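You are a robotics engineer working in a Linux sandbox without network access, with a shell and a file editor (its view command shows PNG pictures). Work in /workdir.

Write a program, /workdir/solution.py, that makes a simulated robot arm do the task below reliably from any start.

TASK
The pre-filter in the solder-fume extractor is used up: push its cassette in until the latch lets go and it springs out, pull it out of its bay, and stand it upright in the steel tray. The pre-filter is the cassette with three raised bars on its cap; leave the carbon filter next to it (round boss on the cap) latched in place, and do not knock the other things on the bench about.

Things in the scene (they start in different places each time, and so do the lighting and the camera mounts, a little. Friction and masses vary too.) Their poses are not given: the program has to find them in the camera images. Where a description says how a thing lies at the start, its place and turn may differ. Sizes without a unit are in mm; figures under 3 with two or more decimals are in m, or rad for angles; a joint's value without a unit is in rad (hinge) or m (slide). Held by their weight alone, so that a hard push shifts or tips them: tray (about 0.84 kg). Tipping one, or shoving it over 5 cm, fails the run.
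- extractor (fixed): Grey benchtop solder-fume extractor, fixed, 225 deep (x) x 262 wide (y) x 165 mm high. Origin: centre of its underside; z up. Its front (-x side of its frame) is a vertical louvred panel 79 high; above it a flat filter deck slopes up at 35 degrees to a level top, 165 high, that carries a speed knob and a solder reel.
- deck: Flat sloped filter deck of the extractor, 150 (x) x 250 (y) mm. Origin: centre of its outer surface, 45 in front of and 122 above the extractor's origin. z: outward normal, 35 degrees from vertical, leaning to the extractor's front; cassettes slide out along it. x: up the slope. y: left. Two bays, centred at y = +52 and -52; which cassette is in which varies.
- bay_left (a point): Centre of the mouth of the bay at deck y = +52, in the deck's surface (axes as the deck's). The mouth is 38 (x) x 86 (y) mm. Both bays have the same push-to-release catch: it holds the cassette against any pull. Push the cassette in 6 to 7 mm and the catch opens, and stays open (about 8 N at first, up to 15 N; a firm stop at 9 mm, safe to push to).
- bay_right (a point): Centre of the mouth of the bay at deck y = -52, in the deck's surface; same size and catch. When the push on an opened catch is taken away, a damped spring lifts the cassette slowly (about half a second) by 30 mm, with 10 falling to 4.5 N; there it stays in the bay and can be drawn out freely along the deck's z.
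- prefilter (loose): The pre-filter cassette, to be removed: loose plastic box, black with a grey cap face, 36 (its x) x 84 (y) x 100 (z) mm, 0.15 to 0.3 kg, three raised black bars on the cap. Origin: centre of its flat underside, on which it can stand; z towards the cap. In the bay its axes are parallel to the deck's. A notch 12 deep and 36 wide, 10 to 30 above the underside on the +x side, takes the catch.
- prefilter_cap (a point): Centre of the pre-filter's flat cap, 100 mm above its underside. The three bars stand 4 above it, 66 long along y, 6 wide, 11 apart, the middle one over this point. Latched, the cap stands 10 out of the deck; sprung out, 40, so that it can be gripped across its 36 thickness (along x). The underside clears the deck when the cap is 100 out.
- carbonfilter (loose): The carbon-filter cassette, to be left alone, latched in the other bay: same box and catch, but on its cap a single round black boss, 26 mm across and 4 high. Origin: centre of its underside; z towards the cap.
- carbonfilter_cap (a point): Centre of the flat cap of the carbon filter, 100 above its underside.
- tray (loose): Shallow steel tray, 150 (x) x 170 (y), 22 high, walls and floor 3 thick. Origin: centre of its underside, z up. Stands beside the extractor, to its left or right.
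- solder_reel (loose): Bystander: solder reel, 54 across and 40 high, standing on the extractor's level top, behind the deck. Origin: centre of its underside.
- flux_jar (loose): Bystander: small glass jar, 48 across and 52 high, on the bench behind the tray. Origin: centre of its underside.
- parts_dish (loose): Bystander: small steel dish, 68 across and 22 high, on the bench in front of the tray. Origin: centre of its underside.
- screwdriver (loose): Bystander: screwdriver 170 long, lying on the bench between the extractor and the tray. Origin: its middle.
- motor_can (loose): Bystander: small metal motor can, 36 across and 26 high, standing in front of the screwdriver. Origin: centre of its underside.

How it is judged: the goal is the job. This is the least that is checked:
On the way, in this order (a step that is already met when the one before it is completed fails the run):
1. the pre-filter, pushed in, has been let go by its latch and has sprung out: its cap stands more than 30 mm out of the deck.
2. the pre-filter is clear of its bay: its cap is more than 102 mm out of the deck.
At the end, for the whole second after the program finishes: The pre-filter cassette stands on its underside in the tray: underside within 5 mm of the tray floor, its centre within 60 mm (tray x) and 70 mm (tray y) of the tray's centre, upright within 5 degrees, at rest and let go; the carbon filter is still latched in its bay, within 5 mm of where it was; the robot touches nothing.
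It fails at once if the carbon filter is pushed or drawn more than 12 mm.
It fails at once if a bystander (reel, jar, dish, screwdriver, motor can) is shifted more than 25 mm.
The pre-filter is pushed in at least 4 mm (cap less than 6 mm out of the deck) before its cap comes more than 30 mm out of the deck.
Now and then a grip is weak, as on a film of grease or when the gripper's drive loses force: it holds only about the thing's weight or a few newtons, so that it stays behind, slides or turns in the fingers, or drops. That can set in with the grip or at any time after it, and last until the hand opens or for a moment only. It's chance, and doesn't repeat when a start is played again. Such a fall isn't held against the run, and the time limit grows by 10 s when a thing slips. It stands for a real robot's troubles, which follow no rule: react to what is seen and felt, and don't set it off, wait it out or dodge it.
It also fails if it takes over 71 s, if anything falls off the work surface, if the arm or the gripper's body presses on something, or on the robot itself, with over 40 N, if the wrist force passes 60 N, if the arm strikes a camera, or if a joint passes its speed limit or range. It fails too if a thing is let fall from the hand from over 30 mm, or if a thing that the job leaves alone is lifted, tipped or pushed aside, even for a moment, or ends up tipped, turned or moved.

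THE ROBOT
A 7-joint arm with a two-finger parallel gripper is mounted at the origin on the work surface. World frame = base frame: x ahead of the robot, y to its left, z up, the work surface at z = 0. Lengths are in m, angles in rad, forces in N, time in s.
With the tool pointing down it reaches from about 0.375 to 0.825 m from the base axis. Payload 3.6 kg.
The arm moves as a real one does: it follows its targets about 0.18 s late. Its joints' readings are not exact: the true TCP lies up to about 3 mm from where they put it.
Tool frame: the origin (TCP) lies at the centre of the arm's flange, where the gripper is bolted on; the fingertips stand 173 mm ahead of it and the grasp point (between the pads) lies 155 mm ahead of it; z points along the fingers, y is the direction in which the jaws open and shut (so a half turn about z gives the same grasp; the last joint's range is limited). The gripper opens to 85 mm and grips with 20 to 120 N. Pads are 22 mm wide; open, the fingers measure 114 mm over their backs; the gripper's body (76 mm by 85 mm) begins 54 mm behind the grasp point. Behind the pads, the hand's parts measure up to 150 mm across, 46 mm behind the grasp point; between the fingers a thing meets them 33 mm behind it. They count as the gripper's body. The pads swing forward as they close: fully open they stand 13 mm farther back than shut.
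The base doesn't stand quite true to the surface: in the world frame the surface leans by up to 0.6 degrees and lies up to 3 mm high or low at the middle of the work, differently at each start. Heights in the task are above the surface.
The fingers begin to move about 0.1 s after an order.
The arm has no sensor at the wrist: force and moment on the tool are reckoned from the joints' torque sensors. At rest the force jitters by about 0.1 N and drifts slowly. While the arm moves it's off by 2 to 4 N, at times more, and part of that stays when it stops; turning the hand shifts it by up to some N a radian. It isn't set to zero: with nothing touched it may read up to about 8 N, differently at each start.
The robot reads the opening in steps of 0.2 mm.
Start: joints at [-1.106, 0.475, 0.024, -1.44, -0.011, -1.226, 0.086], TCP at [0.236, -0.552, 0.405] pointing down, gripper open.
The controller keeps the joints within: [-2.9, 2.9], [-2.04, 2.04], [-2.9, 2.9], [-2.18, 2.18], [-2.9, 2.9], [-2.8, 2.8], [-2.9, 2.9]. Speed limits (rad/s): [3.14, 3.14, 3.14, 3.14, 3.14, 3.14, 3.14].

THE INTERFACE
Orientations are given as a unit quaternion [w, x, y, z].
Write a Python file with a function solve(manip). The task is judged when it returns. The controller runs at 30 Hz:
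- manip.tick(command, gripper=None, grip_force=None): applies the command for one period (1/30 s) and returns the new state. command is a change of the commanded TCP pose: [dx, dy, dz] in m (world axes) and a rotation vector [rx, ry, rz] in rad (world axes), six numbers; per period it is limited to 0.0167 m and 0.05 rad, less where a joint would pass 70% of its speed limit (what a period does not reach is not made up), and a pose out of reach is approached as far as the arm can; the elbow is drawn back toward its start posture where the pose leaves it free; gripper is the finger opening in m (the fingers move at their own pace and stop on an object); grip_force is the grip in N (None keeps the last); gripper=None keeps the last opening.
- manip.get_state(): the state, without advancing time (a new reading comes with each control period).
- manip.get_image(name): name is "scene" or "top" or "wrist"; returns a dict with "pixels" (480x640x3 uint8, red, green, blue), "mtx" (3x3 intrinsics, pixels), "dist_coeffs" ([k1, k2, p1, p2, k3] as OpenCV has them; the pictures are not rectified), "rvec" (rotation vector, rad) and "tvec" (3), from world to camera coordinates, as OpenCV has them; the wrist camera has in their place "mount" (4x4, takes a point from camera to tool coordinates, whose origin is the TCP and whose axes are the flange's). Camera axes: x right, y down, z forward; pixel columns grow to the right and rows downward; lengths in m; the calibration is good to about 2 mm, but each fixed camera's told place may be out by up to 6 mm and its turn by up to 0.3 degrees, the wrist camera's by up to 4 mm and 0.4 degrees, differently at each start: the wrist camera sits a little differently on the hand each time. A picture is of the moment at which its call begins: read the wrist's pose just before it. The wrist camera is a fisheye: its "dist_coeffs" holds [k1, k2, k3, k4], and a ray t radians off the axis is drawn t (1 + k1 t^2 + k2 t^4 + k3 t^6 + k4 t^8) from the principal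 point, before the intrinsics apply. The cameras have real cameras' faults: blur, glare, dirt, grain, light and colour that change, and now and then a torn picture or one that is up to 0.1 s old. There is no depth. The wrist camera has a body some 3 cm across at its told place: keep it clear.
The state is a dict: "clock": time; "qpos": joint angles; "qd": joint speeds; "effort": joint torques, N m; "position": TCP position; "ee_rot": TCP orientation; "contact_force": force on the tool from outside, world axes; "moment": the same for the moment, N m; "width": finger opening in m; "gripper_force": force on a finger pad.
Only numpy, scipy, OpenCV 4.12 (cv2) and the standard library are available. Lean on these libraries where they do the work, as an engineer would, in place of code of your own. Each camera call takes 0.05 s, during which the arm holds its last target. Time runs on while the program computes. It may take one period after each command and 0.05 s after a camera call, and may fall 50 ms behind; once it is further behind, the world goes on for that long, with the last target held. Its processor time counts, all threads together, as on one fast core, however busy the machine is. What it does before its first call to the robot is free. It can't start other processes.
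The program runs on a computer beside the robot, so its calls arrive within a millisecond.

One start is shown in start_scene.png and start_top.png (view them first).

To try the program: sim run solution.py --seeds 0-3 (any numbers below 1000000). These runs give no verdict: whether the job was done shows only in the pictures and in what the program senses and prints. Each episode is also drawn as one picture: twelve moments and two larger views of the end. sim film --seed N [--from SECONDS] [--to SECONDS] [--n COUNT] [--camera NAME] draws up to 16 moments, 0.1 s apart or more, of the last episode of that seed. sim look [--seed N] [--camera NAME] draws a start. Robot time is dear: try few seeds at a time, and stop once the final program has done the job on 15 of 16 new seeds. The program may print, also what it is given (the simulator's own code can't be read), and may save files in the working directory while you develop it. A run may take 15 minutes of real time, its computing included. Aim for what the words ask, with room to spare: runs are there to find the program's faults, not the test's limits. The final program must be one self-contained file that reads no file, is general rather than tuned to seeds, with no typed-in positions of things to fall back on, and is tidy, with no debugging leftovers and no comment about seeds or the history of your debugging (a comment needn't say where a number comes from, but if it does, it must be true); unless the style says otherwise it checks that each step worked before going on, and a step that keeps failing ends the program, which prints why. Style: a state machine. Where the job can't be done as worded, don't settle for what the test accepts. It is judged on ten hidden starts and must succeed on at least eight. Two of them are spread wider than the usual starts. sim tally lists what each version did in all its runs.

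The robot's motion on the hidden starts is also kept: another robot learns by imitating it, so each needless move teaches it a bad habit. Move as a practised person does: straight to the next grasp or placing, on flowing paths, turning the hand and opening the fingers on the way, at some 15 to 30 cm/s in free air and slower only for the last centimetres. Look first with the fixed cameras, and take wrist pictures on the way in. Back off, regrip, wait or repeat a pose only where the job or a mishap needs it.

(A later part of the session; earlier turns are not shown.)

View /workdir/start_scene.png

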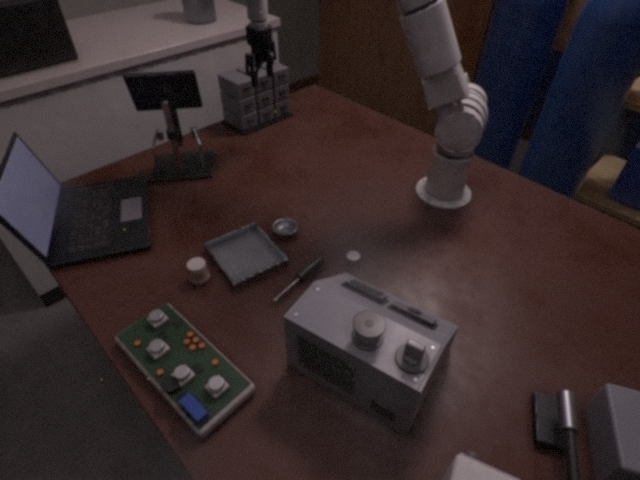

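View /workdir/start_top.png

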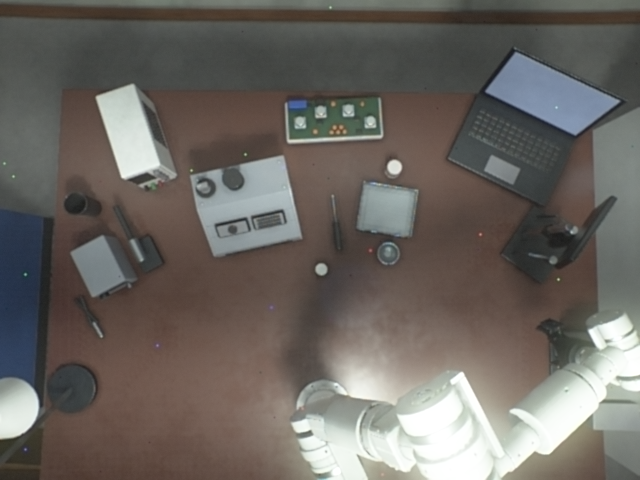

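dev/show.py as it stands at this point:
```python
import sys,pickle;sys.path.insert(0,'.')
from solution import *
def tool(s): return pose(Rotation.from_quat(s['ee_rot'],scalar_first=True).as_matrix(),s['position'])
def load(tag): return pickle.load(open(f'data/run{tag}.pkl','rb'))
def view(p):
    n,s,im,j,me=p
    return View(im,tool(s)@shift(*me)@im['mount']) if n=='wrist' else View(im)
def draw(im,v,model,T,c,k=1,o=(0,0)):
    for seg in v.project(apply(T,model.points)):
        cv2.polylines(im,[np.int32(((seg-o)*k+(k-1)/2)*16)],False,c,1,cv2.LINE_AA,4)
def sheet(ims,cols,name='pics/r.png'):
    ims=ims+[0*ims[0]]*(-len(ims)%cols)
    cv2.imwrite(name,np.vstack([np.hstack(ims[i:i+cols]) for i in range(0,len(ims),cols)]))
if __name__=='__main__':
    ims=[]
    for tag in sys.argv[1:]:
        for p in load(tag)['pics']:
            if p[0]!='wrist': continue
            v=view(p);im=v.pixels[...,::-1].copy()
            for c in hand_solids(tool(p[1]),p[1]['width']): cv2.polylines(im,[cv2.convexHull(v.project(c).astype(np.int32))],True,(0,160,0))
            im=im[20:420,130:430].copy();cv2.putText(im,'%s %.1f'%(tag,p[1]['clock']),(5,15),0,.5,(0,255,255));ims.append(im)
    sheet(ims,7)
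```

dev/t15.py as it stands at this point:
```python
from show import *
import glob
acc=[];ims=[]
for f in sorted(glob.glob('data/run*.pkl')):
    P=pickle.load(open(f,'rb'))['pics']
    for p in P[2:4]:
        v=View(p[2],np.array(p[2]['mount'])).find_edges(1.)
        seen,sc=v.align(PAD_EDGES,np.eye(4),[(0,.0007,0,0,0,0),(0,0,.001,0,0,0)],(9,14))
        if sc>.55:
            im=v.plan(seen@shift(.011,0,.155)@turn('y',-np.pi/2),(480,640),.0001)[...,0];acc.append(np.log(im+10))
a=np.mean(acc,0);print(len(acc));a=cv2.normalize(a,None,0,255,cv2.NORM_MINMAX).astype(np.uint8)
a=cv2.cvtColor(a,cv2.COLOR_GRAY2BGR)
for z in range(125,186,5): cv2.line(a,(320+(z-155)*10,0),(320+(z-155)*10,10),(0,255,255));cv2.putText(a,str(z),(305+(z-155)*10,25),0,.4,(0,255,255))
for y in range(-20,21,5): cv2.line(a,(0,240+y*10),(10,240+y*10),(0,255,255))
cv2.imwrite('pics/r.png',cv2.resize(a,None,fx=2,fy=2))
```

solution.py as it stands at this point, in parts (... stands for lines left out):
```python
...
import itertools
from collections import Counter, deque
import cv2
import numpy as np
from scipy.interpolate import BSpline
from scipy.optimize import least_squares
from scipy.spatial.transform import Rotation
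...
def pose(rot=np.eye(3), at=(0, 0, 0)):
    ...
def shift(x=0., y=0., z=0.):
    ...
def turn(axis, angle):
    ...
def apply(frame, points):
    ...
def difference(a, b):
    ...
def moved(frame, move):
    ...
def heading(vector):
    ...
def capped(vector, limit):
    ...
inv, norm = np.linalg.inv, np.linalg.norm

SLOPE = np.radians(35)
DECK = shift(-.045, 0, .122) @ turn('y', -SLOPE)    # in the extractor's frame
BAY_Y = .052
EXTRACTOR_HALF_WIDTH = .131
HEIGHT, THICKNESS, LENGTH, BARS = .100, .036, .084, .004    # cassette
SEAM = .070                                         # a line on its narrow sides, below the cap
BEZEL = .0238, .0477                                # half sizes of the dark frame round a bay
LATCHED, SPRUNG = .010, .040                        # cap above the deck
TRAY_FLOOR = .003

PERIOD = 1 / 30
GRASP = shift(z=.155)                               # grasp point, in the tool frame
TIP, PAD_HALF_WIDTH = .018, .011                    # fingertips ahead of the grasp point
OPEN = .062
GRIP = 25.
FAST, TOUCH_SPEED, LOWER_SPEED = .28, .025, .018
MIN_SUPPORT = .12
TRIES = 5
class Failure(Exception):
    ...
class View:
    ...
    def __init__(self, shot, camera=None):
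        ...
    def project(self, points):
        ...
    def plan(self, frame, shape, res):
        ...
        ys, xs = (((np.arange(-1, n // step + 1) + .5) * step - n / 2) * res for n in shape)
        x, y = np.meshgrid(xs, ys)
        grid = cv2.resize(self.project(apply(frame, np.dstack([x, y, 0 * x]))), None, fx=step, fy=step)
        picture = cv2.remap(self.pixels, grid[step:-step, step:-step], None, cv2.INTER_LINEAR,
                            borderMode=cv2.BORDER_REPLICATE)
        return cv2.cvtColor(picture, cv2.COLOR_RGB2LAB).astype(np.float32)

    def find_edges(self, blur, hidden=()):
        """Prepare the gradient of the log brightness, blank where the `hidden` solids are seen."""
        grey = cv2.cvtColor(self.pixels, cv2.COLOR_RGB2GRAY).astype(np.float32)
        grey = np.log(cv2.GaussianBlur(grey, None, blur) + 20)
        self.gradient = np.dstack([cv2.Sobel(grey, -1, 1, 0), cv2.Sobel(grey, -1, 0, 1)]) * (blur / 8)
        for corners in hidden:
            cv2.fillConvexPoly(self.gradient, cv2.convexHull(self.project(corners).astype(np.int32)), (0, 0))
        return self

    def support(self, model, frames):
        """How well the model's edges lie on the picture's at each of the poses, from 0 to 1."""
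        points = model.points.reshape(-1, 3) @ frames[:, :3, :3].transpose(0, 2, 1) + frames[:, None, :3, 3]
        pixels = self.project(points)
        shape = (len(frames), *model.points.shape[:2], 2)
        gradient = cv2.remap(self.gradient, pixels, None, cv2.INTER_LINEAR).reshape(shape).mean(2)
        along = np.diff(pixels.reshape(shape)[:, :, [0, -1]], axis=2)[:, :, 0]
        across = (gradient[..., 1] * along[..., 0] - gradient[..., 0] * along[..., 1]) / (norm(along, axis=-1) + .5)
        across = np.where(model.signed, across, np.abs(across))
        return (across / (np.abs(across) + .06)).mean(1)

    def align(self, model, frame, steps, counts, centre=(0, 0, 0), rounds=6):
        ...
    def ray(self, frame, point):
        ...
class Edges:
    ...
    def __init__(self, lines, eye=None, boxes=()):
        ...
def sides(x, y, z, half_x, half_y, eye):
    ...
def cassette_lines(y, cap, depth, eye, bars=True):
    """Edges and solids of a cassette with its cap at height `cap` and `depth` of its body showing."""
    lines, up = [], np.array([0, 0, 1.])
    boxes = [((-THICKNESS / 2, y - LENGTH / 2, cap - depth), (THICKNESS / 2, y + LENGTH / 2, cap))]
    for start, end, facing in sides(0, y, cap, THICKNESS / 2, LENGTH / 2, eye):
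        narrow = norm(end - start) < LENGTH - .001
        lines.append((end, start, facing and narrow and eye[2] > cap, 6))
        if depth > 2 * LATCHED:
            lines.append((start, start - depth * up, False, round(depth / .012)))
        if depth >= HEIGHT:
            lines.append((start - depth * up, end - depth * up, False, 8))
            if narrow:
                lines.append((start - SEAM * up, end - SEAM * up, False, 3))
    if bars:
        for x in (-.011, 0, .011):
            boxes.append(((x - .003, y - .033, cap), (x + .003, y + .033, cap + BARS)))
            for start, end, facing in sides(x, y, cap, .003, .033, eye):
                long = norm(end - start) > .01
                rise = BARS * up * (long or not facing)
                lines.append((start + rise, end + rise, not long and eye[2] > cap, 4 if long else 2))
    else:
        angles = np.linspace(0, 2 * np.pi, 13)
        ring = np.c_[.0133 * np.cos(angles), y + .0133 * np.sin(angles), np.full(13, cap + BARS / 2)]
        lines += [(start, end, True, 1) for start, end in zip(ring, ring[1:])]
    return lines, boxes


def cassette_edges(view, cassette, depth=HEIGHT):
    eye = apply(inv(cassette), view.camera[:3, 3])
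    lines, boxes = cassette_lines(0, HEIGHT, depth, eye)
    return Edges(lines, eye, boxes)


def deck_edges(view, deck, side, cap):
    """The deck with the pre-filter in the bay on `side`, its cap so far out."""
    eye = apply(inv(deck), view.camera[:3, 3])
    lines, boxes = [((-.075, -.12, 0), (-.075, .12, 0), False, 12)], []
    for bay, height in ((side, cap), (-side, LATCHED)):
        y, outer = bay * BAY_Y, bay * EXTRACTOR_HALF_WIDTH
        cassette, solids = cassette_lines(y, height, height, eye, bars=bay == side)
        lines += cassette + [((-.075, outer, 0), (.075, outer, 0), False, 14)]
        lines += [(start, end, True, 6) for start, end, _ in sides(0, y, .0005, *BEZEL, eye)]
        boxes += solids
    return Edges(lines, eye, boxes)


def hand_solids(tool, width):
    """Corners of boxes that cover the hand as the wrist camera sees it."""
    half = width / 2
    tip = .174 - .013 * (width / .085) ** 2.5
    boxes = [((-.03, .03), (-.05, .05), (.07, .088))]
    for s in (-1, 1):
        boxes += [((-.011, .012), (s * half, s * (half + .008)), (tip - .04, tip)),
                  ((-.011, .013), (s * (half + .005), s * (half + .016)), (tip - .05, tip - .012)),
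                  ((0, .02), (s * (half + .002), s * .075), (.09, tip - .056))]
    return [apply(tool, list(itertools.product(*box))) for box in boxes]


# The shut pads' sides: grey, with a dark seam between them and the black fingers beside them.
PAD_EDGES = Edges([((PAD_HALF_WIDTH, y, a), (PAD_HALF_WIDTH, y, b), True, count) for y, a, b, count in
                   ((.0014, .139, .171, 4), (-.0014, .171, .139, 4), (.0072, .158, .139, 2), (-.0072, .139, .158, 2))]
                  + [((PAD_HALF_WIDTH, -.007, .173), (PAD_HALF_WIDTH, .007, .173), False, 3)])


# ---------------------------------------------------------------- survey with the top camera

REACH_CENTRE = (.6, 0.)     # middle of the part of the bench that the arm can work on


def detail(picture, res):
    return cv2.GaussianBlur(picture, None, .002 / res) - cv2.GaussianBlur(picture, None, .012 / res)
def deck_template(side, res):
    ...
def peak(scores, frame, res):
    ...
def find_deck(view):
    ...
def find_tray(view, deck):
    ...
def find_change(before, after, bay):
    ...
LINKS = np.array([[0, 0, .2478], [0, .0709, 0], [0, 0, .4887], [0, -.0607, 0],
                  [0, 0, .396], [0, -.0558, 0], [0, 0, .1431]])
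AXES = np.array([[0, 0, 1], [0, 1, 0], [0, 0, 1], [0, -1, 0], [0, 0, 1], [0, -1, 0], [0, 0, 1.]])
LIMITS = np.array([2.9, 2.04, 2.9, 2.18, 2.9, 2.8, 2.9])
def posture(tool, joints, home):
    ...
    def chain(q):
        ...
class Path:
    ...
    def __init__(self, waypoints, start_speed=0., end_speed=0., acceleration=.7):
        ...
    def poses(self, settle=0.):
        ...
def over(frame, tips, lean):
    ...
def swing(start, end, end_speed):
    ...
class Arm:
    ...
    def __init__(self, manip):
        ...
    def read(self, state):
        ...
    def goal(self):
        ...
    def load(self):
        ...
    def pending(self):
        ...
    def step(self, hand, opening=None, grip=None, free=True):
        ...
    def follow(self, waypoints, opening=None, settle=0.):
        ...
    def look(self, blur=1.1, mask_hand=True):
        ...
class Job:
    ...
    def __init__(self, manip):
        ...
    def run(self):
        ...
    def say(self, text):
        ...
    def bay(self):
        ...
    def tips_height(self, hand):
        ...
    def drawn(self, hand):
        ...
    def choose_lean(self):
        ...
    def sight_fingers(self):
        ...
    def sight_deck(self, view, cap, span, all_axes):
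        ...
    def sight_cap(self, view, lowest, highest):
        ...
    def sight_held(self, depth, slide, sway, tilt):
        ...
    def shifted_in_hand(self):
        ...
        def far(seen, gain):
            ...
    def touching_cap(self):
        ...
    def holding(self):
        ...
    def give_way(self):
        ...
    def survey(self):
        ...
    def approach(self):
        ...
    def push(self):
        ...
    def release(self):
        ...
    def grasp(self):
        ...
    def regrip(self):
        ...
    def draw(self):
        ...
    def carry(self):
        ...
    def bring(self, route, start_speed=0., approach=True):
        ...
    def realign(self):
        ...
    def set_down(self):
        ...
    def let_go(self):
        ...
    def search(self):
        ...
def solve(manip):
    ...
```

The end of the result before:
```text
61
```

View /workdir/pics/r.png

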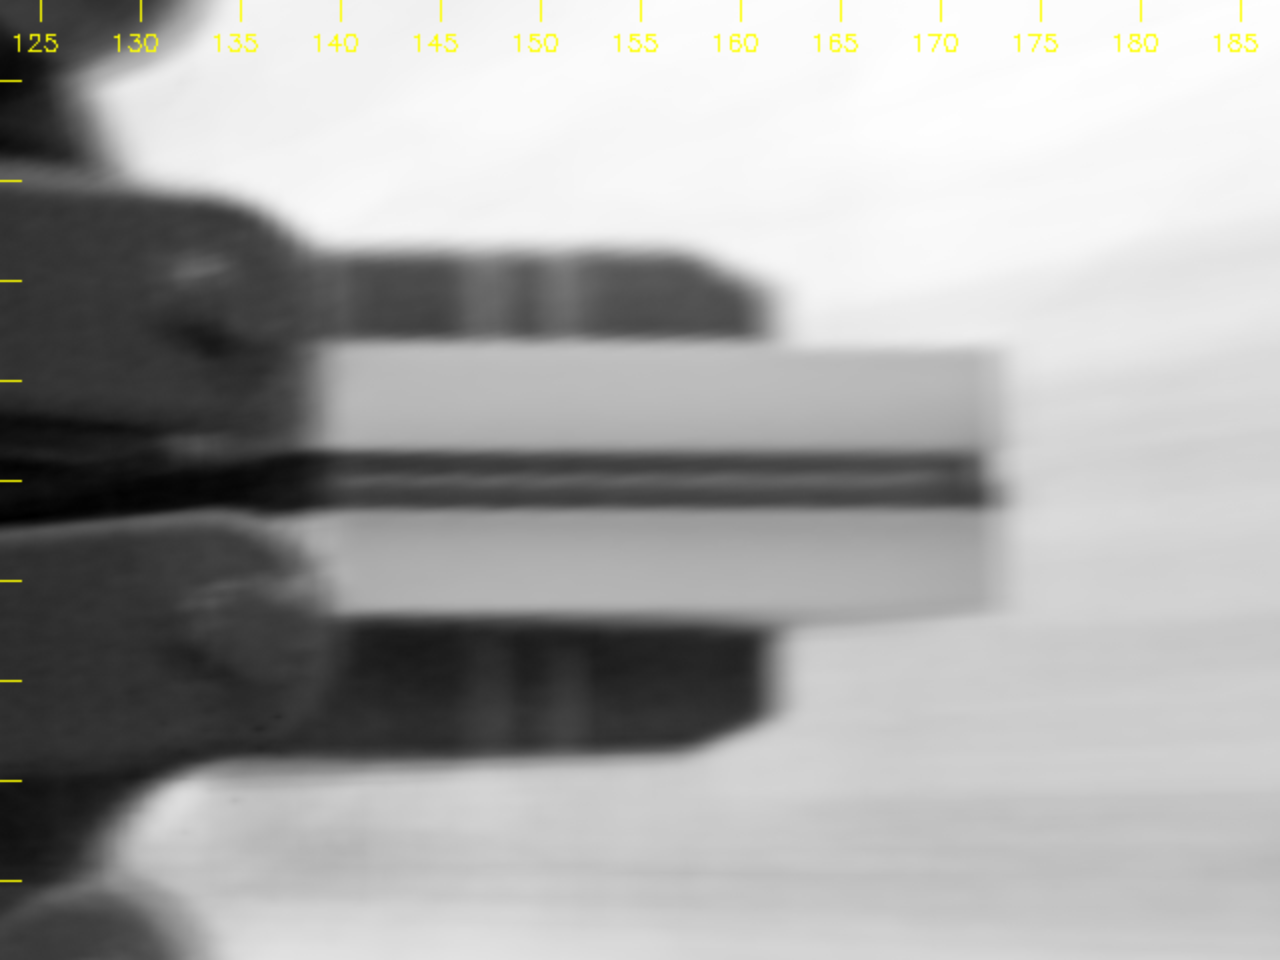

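```bash
cd /workdir; python3 - <<'E'
s=open('solution.py').read()
a=s.index("# The shut pads' sides");b=s.index("# ---------------------------------------------------------------- survey")
s=s[:a]+'''def finger_edges():
    """The shut fingers as the wrist camera sees them, drawn as (y, z) in mm in the plane of the pads' sides."""
    dark_outlines = ([(14.2, 134), (13.7, 157), (11.6, 161.7), (7.1, 161.7), (7.1, 140)],
                     [(-7, 140), (-7, 161.7), (-9.4, 161.6), (-11.6, 157), (-11.6, 138.5), (-14.2, 134)],
                     [(1.45, 140), (1.45, 172.5), (-1.45, 172.5), (-1.45, 140)])
    lines = [((PAD_HALF_WIDTH, -.007, .1727), (PAD_HALF_WIDTH, .007, .1727), False, 3)]
    for outline in dark_outlines:
        points = np.c_[np.full(len(outline), PAD_HALF_WIDTH), np.divide(outline, 1000)]
        lines += [(a, b, True, 1 + int(norm(b - a) / .01)) for a, b in zip(points, points[1:])]
    return Edges(lines)


FINGER_EDGES = finger_edges()


'''+s[b:]
open('solution.py','w').write(s)
E
cat > dev/t16.py <<'E'
from show import *
import glob
for f in sorted(glob.glob('data/run*.pkl')):
    P=pickle.load(open(f,'rb'))['pics'];r=[]
    for p in P[1:5]:
        v=View(p[2],np.array(p[2]['mount'])).find_edges(1.1)
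        seen,sc=v.align(FINGER_EDGES,np.eye(4),[(0,.0007,0,0,0,0),(0,0,.001,0,0,0)],(10,17))
        r.append('%5.1f %5.1f %.2f'%(*seen[1:3,3]*1e3,sc))
    print('%-5s'%f[8:-4],' | '.join(r))
E
python3 dev/t16.py
```

```text
0       1.2  -8.6 0.62 |   1.0  -8.5 0.69 |   1.1  -8.5 0.69 |   1.0  -8.5 0.71
1      -3.0  -6.1 0.67 |  -2.9  -6.9 0.74 |  -2.9  -7.1 0.73 |  -3.0  -6.4 0.74
10     -2.5  -6.0 0.72 |  -2.5  -6.0 0.78 |  -2.5  -5.9 0.80 |  -2.5  -5.5 0.75
100    -0.5  -8.0 0.69 |  -0.6  -8.0 0.79 |  -0.5  -8.1 0.79 |  -0.6  -7.6 0.75
101    -0.1  -6.9 0.66 |  -0.1  -7.2 0.69 |   0.0  -7.7 0.67 |  -0.2  -7.2 0.63
102    -1.8   4.1 0.42 |  -1.8   4.1 0.45 |  -1.8   4.3 0.42 |  -1.7   4.6 0.37
103     1.4  -5.6 0.65 |   1.3  -5.9 0.78 |   1.3  -5.8 0.74 |   1.4  -5.8 0.73
104    -1.5  -6.8 0.53 |  -1.5  -7.4 0.63 |  -1.5  -7.9 0.60 |  -1.5  -7.8 0.54
105     2.4  -2.0 0.72 |   2.3  -1.8 0.78 |   2.4  -1.6 0.78 |   2.4  -1.4 0.74
106    -0.4  -3.5 0.77 |  -0.5  -3.5 0.80 |  -0.4  -3.2 0.78 |  -0.5  -3.3 0.77
107     0.2  -1.5 0.74 |   0.1  -1.1 0.76 |   0.1  -1.1 0.73 |   0.1  -1.4 0.69
11      0.9  -7.9 0.75 |   1.0  -7.9 0.52 |   1.0  -7.8 0.59 |   1.1  -7.9 0.57
12     -1.3  -2.5 0.50 |  -1.4  -2.5 0.62 |  -1.4  -2.4 0.66 |  -1.4  -2.3 0.62
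13      1.1  -4.9 0.76 |   1.2  -4.7 0.79 |   1.2  -4.7 0.81 |   1.2  -4.7 0.81
14      0.8  -7.1 0.51 |   0.8  -7.1 0.65 |   0.7  -7.2 0.63 |   0.8  -7.1 0.58
15     -4.3  -4.0 0.52 |  -4.4  -3.7 0.55 |  -4.3  -3.6 0.55 |  -4.7  -3.7 0.50
2       0.5  -8.0 0.43 |   0.4  -7.9 0.67 |   0.5  -8.0 0.64 |   0.5  -7.9 0.61
3      -0.7  -3.7 0.69 |  -0.8  -3.9 0.82 |  -0.8  -3.9 0.81 |  -0.8  -3.9 0.76
4      -1.0   1.4 0.73 |  -0.8   1.3 0.52 |  -1.0   2.3 0.60 |  -1.0   2.0 0.57
5      -0.6   5.3 0.74 |  -0.6   6.3 0.75 |  -0.6   5.1 0.79 |  -0.6   4.5 0.80
6       0.4  -5.9 0.63 |   0.4  -5.9 0.71 |   0.4  -5.4 0.68 |   0.4  -5.3 0.64
7      -1.9  -3.7 0.54 |  -1.9  -3.6 0.76 |  -1.9  -3.8 0.75 |  -1.9  -3.7 0.69
8      -1.8  -4.9 0.62 |  -1.9  -5.1 0.65 |  -1.9  -5.0 0.55 |  -1.9  -5.1 0.56
9       0.7  -3.4 0.54 |   0.8  -3.4 0.65 |   0.8  -3.4 0.66 |   0.8  -3.4 0.62
d0      1.1  -8.4 0.66 |   1.1  -8.3 0.70 |   1.1  -8.4 0.71 |   1.1  -8.3 0.70
d1     -3.0  -6.2 0.65 |  -2.9  -7.0 0.74 |  -2.9  -6.7 0.74 |  -3.0  -6.6 0.75
d16    -0.8  -8.4 0.29 |  -0.8  -8.7 0.59 |  -0.8  -8.9 0.64 |  -0.8  -8.8 0.65
d17    -2.2  -0.1 0.70 |  -2.1   0.1 0.77 |  -2.1  -0.0 0.77 |  -2.1   0.1 0.76
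d18     0.4  -9.4 0.48 |   0.4  -8.9 0.64 |   0.4  -9.6 0.67 |   0.4  -9.3 0.63
d19    -2.4  -4.9 0.29 |  -2.4  -3.9 0.66 |  -2.4  -4.8 0.63 |  -2.4  -3.8 0.56
d2      0.6  -7.9 0.42 |   0.4  -8.1 0.64 |   0.4  -7.6 0.64 |   0.4  -7.9 0.58
d20    -0.8  -4.2 0.72 |  -0.6  -3.9 0.76 |  -0.7  -3.7 0.75 |  -0.7  -3.9 0.74
d21    -1.1  -1.1 0.66 |  -1.1  -0.7 0.78 |  -1.1  -1.0 0.77 |  -1.1  -0.5 0.73
d3     -0.7  -3.9 0.69 |  -0.7  -4.4 0.82 |  -0.7  -3.9 0.81 |  -0.7  -3.9 0.76
d4     -1.1   1.4 0.74 |  -1.0   2.2 0.59 |  -1.0   2.3 0.62 |  -0.9   2.0 0.56
d5     -0.6   4.9 0.71 |  -0.6   5.7 0.75 |  -0.6   4.9 0.80 |  -0.6   4.7 0.80
d6      0.4  -5.8 0.60 |   0.3  -5.1 0.69 |   0.4  -5.6 0.67 |   0.3  -5.7 0.65
d7     -1.9  -3.7 0.60 |  -1.9  -3.7 0.75 |  -1.9  -3.7 0.74 |  -1.9  -3.7 0.69
```

```bash
cd /workdir; python3 - <<'E'
s=open('solution.py').read()
s=s.replace('''            if narrow:
                lines.append((start - SEAM * up, end - SEAM * up, False, 3))
''','''            if narrow:
                lines.append((start - SEAMS[0] * up, end - SEAMS[0] * up, False, 3))
            elif facing and abs(eye[0]) > .05:
                lines += [(start - seam * up, end - seam * up, False, 5) for seam in SEAMS]
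                left, right = start + (end - start) / 14, end - (end - start) / 14
                window = [left - WINDOW[0] * up, right - WINDOW[0] * up, right - WINDOW[1] * up, left - WINDOW[1] * up]
                lines += [(a, b, True, 5) for a, b in zip(window, window[1:] + window[:1])]
''')
s=s.replace("SEAM = .070                                         # a line on its narrow sides, below the cap\n","SEAMS, WINDOW = (.070, .090), (.025, .065)          # lines and the pale pleats on its sides, below the cap\n")
s=s.replace('''def cassette_edges(view, cassette, depth=HEIGHT):
    eye = apply(inv(cassette), view.camera[:3, 3])
    lines, boxes = cassette_lines(0, HEIGHT, depth, eye)
    return Edges(lines, eye, boxes)
''','''def cassette_edges(view, cassette, depth=HEIGHT):
    eye = apply(inv(cassette), view.camera[:3, 3])
    lines, boxes = cassette_lines(0, HEIGHT, depth, eye)
    return Edges(lines, eye, boxes)


def refine_cassette(view, cassette):
    """The pose of a loose cassette, free to lie aslant, and its support."""
    steps = np.diag([.002, .002, .002, .04, .04, .04])
    steps[np.abs(view.ray(cassette, MIDDLE)).argmax(), :3] = .005 * view.ray(cassette, MIDDLE)
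    for _ in range(2):
        cassette, score = view.align(cassette_edges(view, cassette), cassette, steps, [1] * 6, MIDDLE, rounds=5)
    return cassette, score


def find_cassette(view, spot, solids):
    """The fallen cassette near a spot on the bench: upright, on a narrow side or flat."""
    rests = [(np.eye(4), HEIGHT), (turn('x', np.pi / 2), LENGTH), (turn('y', np.pi / 2), THICKNESS)]
    view.find_edges(2.5).hide(solids)
    candidates = []
    for rest, tall in rests:
        found = []
        for yaw in np.radians(np.arange(0, 180, 10)):
            cassette = shift(*spot, tall / 2) @ turn('z', yaw) @ rest @ shift(*-MIDDLE)
            steps = np.c_[.004 * cassette[:2, :3], np.zeros((2, 3))]
            steps = np.r_[steps, [[0, 0, 0, *.1 * cassette[2, :3]]]]
            found.append(view.align(cassette_edges(view, cassette), cassette, steps, (9, 9, 0), MIDDLE, rounds=2))
        best = max(found, key=lambda f: f[1])[0]
        centre = apply(best, MIDDLE)
        candidates += [best, shift(*centre) @ turn('z', np.pi) @ shift(*-centre) @ best]
    view.find_edges(1.1).hide(solids)
    r = [refine_cassette(view, cassette) for cassette in candidates[1:]]
    print('DBG rests', [round(float(x[1]), 2) for x in r])
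    return max(r, key=lambda f: f[1])
''')
s=s.replace("TRAY_FLOOR = .003\n","MIDDLE = np.array([0, 0, HEIGHT / 2])\nTRAY_FLOOR = .003\n")
a=s.index("    def find_edges(");b=s.index("    def support(")
s=s[:a]+'''    def find_edges(self, blur):
        """Prepare the gradient of the log brightness."""
        grey = cv2.cvtColor(self.pixels, cv2.COLOR_RGB2GRAY).astype(np.float32)
        grey = np.log(cv2.GaussianBlur(grey, None, blur) + 20)
        self.gradient = np.dstack([cv2.Sobel(grey, -1, 1, 0), cv2.Sobel(grey, -1, 0, 1)]) * (blur / 8)
        return self

    def hide(self, solids):
        """Blank the edges where these convex solids, given by their corners, are seen."""
        for corners in solids:
            cv2.fillConvexPoly(self.gradient, cv2.convexHull(self.project(corners).astype(np.int32)), (0, 0))
        return self

'''+s[b:]
open('solution.py','w').write(s)
E
cat > dev/t17.py <<'E'
from show import *
import time
ims=[]
for tag in sys.argv[1:]:
    P=load(tag)['pics'];t=[p for p in P if p[0]=='top'];j=t[1][3]
    spot=find_change(View(t[0][2]),View(t[1][2]),j['deck']@shift(y=j['side']*.052))
    p=P[P.index(t[1])+1] if 0 else P[[i for i,q in enumerate(P) if q[0]=='top'][1]+1]
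    v=view(p);t0=time.time();C,sc=find_cassette(v,spot,hand_solids(tool(p[1]),p[1]['width']))
    print(tag,spot,apply(C,MIDDLE).round(3),C[2,:3].round(2),'%.2f %.1fs'%(sc,time.time()-t0))
    im=(255*(p[2]['pixels'][...,::-1]/255.)**.7).astype(np.uint8)
    im=cv2.resize(im[100:330,170:430],None,fx=2.5,fy=2.5,interpolation=cv2.INTER_CUBIC);draw(im,v,cassette_edges(v,C),C,(0,0,255),2.5,(170,100));ims.append(im)
sheet(ims,3)
E
python3 dev/t17.py d16 d17 d18 d20 d21
```

View /workdir/pics/r.png

```text
DBG rests [0.31, 0.5, 0.43, 0.25, 0.23]
d16 [0.502 0.294] [0.5   0.304 0.046] [0.05 0.98 0.18] 0.50 1.5s
DBG rests [0.36, 0.42, 0.35, 0.35, 0.39]
d17 [ 0.554 -0.11 ] [ 0.547 -0.09   0.058] [-0.01  1.    0.01] 0.42 1.5s
DBG rests [0.37, 0.56, 0.37, 0.39, 0.31]
d18 [0.446 0.014] [0.437 0.028 0.034] [-0.04  1.    0.05] 0.56 1.5s
DBG rests [0.53, 0.33, 0.48, 0.55, 0.57]
d20 [0.474 0.006] [0.467 0.01  0.028] [-1.   -0.05  0.06] 0.57 1.2s
DBG rests [0.53, 0.36, 0.36, 0.38, 0.35]
d21 [ 0.482 -0.102] [ 0.501 -0.099  0.051] [ 0.08 -0.    1.  ] 0.53 1.5s
```

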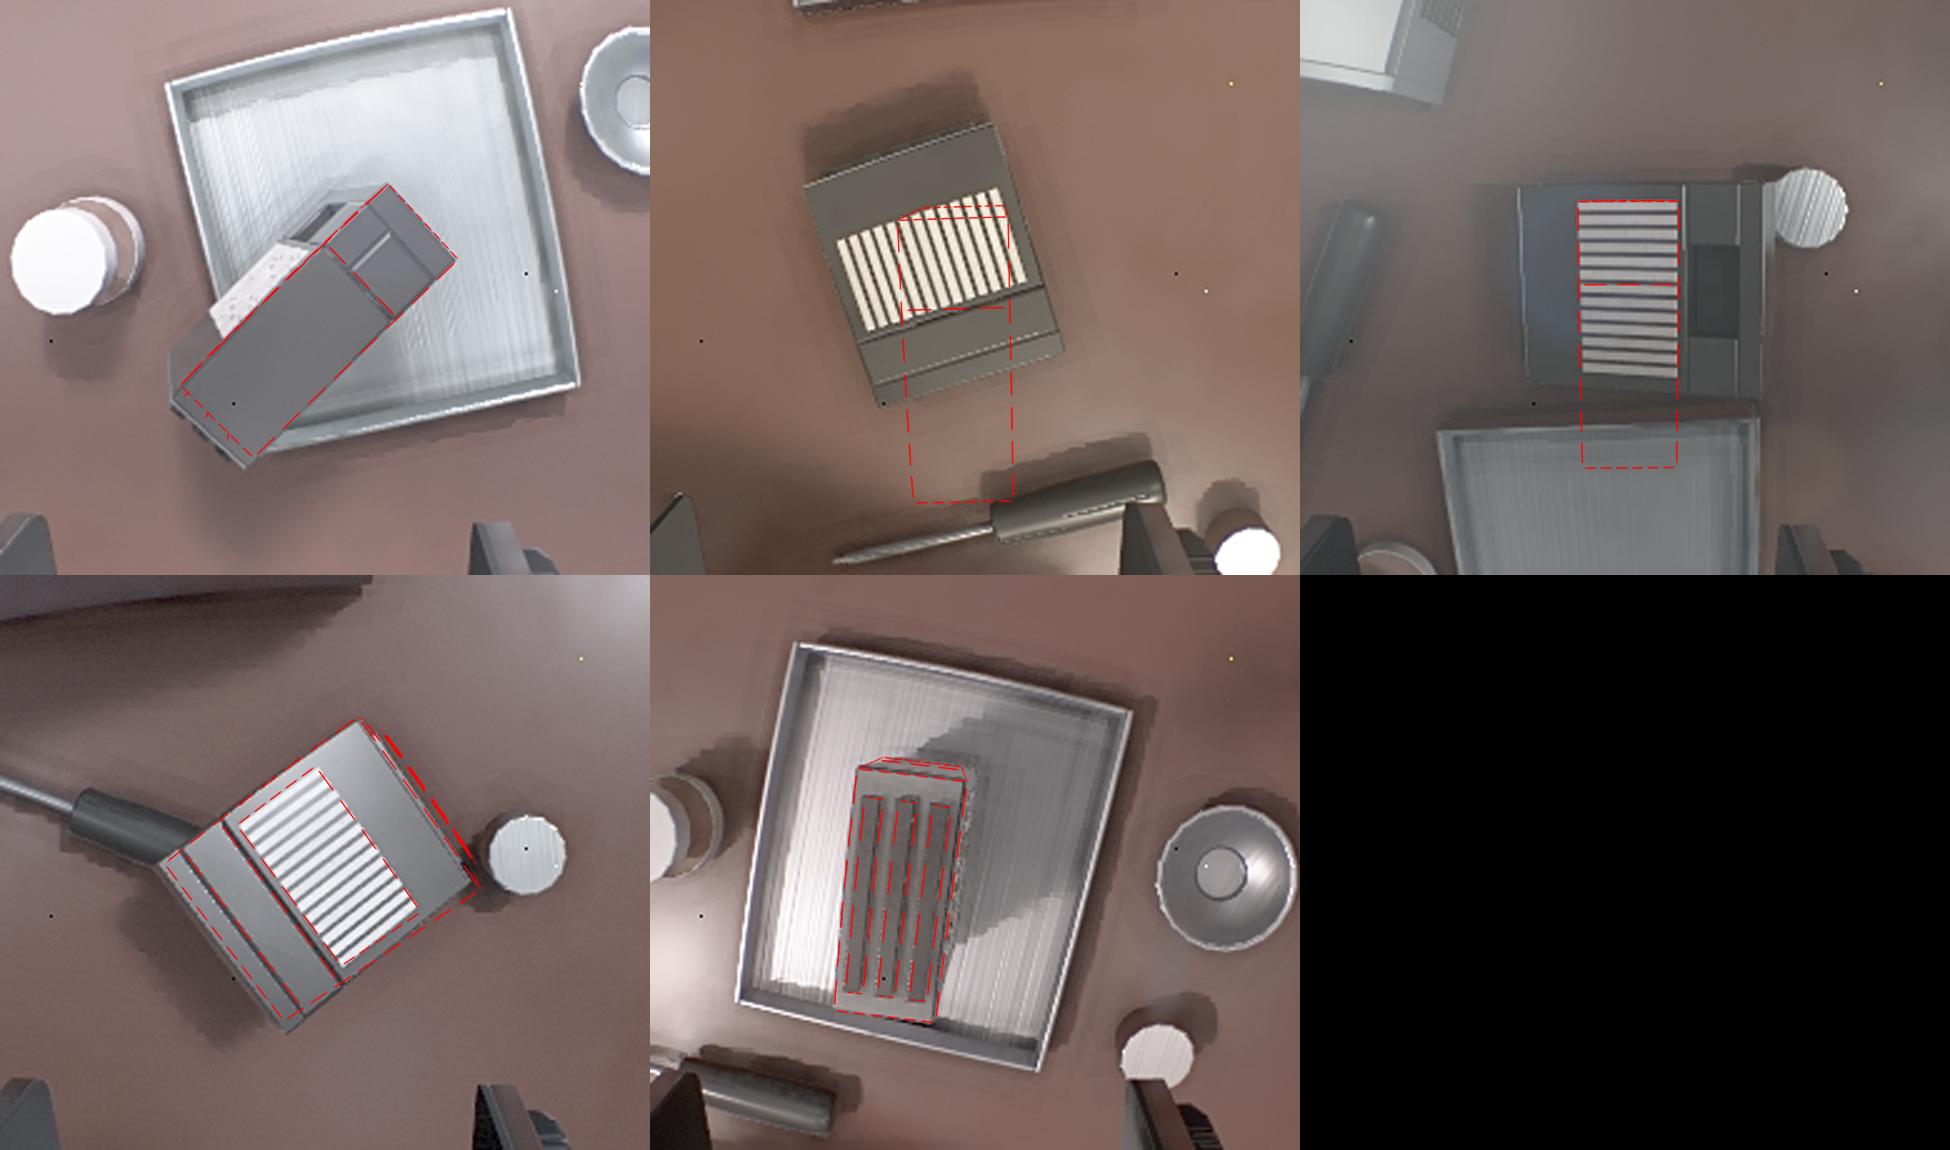

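```bash
cd /workdir; python3 - <<'E'
s=open('solution.py').read()
a=s.index("            if narrow:\n                lines.append((start - SEAMS");b=s.index("    if bars:\n")
s=s[:a]+'''            if narrow:
                lines.append((start - SEAMS[0] * up, end - SEAMS[0] * up, False, 3))
'''+s[b:]
a=s.index("def refine_cassette");b=s.index("def deck_edges")
s=s[:a]+'''def loose_edges(view, cassette):
    """A cassette in any attitude: the faces that the camera sees well, with their markings."""
    eye, up = apply(inv(cassette), view.camera[:3, 3]), np.array([0, 0, 1.])
    lines = []
    for start, end, _ in sides(0, 0, HEIGHT, THICKNESS / 2, LENGTH / 2, eye):
        lines += [(start, end, False), (start, start - HEIGHT * up, False), (start - HEIGHT * up, end - HEIGHT * up, False)]
        outward = np.cross(end - start, up) / norm(end - start)
        if outward @ view.ray(cassette, (start + end) / 2) > .3:
            lines.append((start - SEAMS[0] * up, end - SEAMS[0] * up, False))
            if abs(outward[0]) > .5:
                left, right = start + (end - start) / 14, end - (end - start) / 14
                window = [left - WINDOW[0] * up, right - WINDOW[0] * up, right - WINDOW[1] * up, left - WINDOW[1] * up]
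                lines += [(a, b, True) for a, b in zip(window, window[1:] + window[:1])]
                lines.append((start - SEAMS[1] * up, end - SEAMS[1] * up, False))
    if view.ray(cassette, HEIGHT * up)[2] > .3:
        lines += [(a, b, False) for x in (-.011, 0, .011) for a, b, _ in sides(x, 0, HEIGHT + BARS, .003, .033, eye)]
    lengths = norm(np.diff(view.project(apply(cassette, [line[:2] for line in lines])), axis=1)[:, 0], axis=1)
    lines = [(*line, round(length / 10)) for line, length in zip(lines, lengths) if length > 5]
    return Edges(lines, eye, [((-THICKNESS / 2, -LENGTH / 2, 0), (THICKNESS / 2, LENGTH / 2, HEIGHT))])


def fit_loose(view, cassette, steps, counts, rounds):
    """Align a loose cassette; the score grows with the length of edge that is found."""
    cassette, _ = view.align(loose_edges(view, cassette), cassette, steps, counts, MIDDLE, rounds)
    model = loose_edges(view, cassette)
    return cassette, (view.support(model, cassette[None])[0] - .15) * len(model.points)


def refine_loose(view, cassette, solids):
    """The pose of a loose cassette, free to lie aslant, and its score."""
    ray = view.ray(cassette, MIDDLE)
    steps = np.diag([.0015, .0015, .0015, .06, .06, .06])
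    steps[np.abs(ray).argmax(), :3] = .006 * ray
    steps[3 + np.abs(ray).argmax()] /= 3
    for blur in (2., 1.1):
        cassette, score = fit_loose(view.find_edges(blur).hide(solids), cassette, steps * blur / 1.5, [1] * 6, 6)
    return cassette, score


def find_loose(view, spot, solids):
    """The fallen cassette near a spot on the bench: upright, on a narrow side or flat, either way round."""
    view.find_edges(2.5).hide(solids)
    candidates = []
    for rest, tall, halves in ((np.eye(4), HEIGHT, 1), (turn('x', np.pi / 2), LENGTH, 2), (turn('y', np.pi / 2), THICKNESS, 2)):
        found = []
        for yaw in np.radians(np.arange(0, 180 * halves, 12)):
            cassette = shift(*spot, tall / 2 + .005) @ turn('z', yaw) @ rest @ shift(*-MIDDLE)
            steps = [(*.004 * cassette[0, :3], 0, 0, 0), (*.004 * cassette[1, :3], 0, 0, 0), (0, 0, 0, *.12 * cassette[2, :3])]
            found.append(fit_loose(view, cassette, steps, (9, 9, 0), 3))
        best = max(found, key=lambda f: f[1])[0]
        candidates.append(best)
        if halves == 2:
            candidates.append(max((f for f in found if f[0][:3, 2] @ best[:3, 2] < 0), key=lambda f: f[1])[0])
    r = [refine_loose(view, cassette, solids) for cassette in candidates]
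    print('DBG rests', [round(float(x[1]), 1) for x in r])
    return max(r, key=lambda f: f[1])


'''+s[b:]
open('solution.py','w').write(s)
E
sed -i 's/find_cassette/find_loose/;s/cassette_edges/loose_edges/' dev/t17.py; python3 dev/t17.py d16 d17 d18 d20 d21
```

View /workdir/pics/r.png

```text
DBG rests [11.8, 16.5, 14.9, 11.5, 8.2]
d16 [0.502 0.294] [0.495 0.299 0.044] [0.05 1.   0.  ] 16.47 1.8s
DBG rests [9.0, 11.0, 15.2, 28.3, 22.3]
d17 [ 0.554 -0.11 ] [ 0.561 -0.117  0.023] [-1.    0.05  0.06] 28.28 1.7s
DBG rests [10.8, 10.4, 17.1, 24.5, 19.4]
d18 [0.446 0.014] [0.43  0.012 0.025] [-0.99 -0.04 -0.14] 24.48 1.7s
DBG rests [21.7, 14.7, 18.2, 39.6, 34.5]
d20 [0.474 0.006] [0.471 0.009 0.032] [-0.98  0.1  -0.19] 39.56 1.7s
DBG rests [34.6, 19.1, 17.5, 15.4, 13.6]
d21 [ 0.482 -0.102] [ 0.5   -0.1    0.054] [0.06 0.01 1.  ] 34.61 1.7s
```

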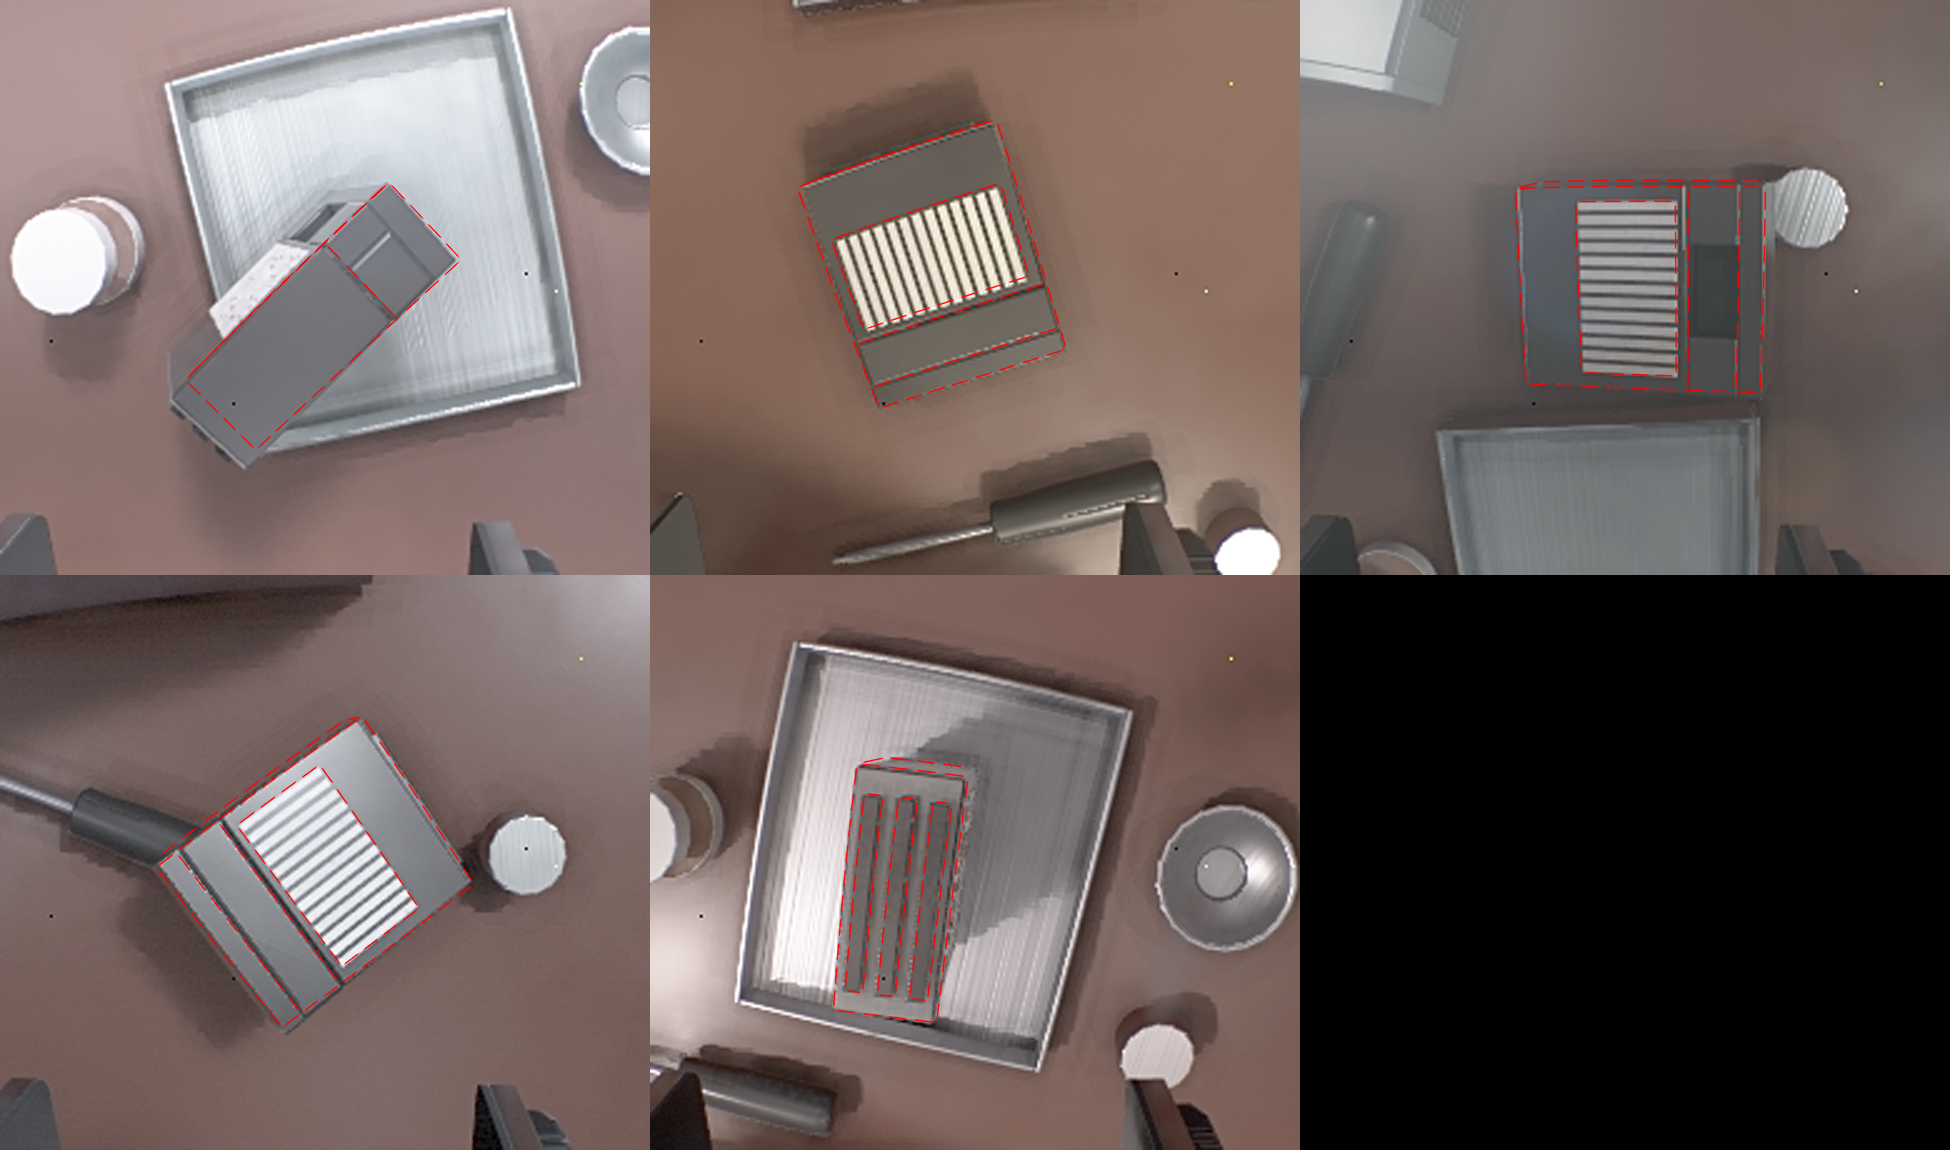

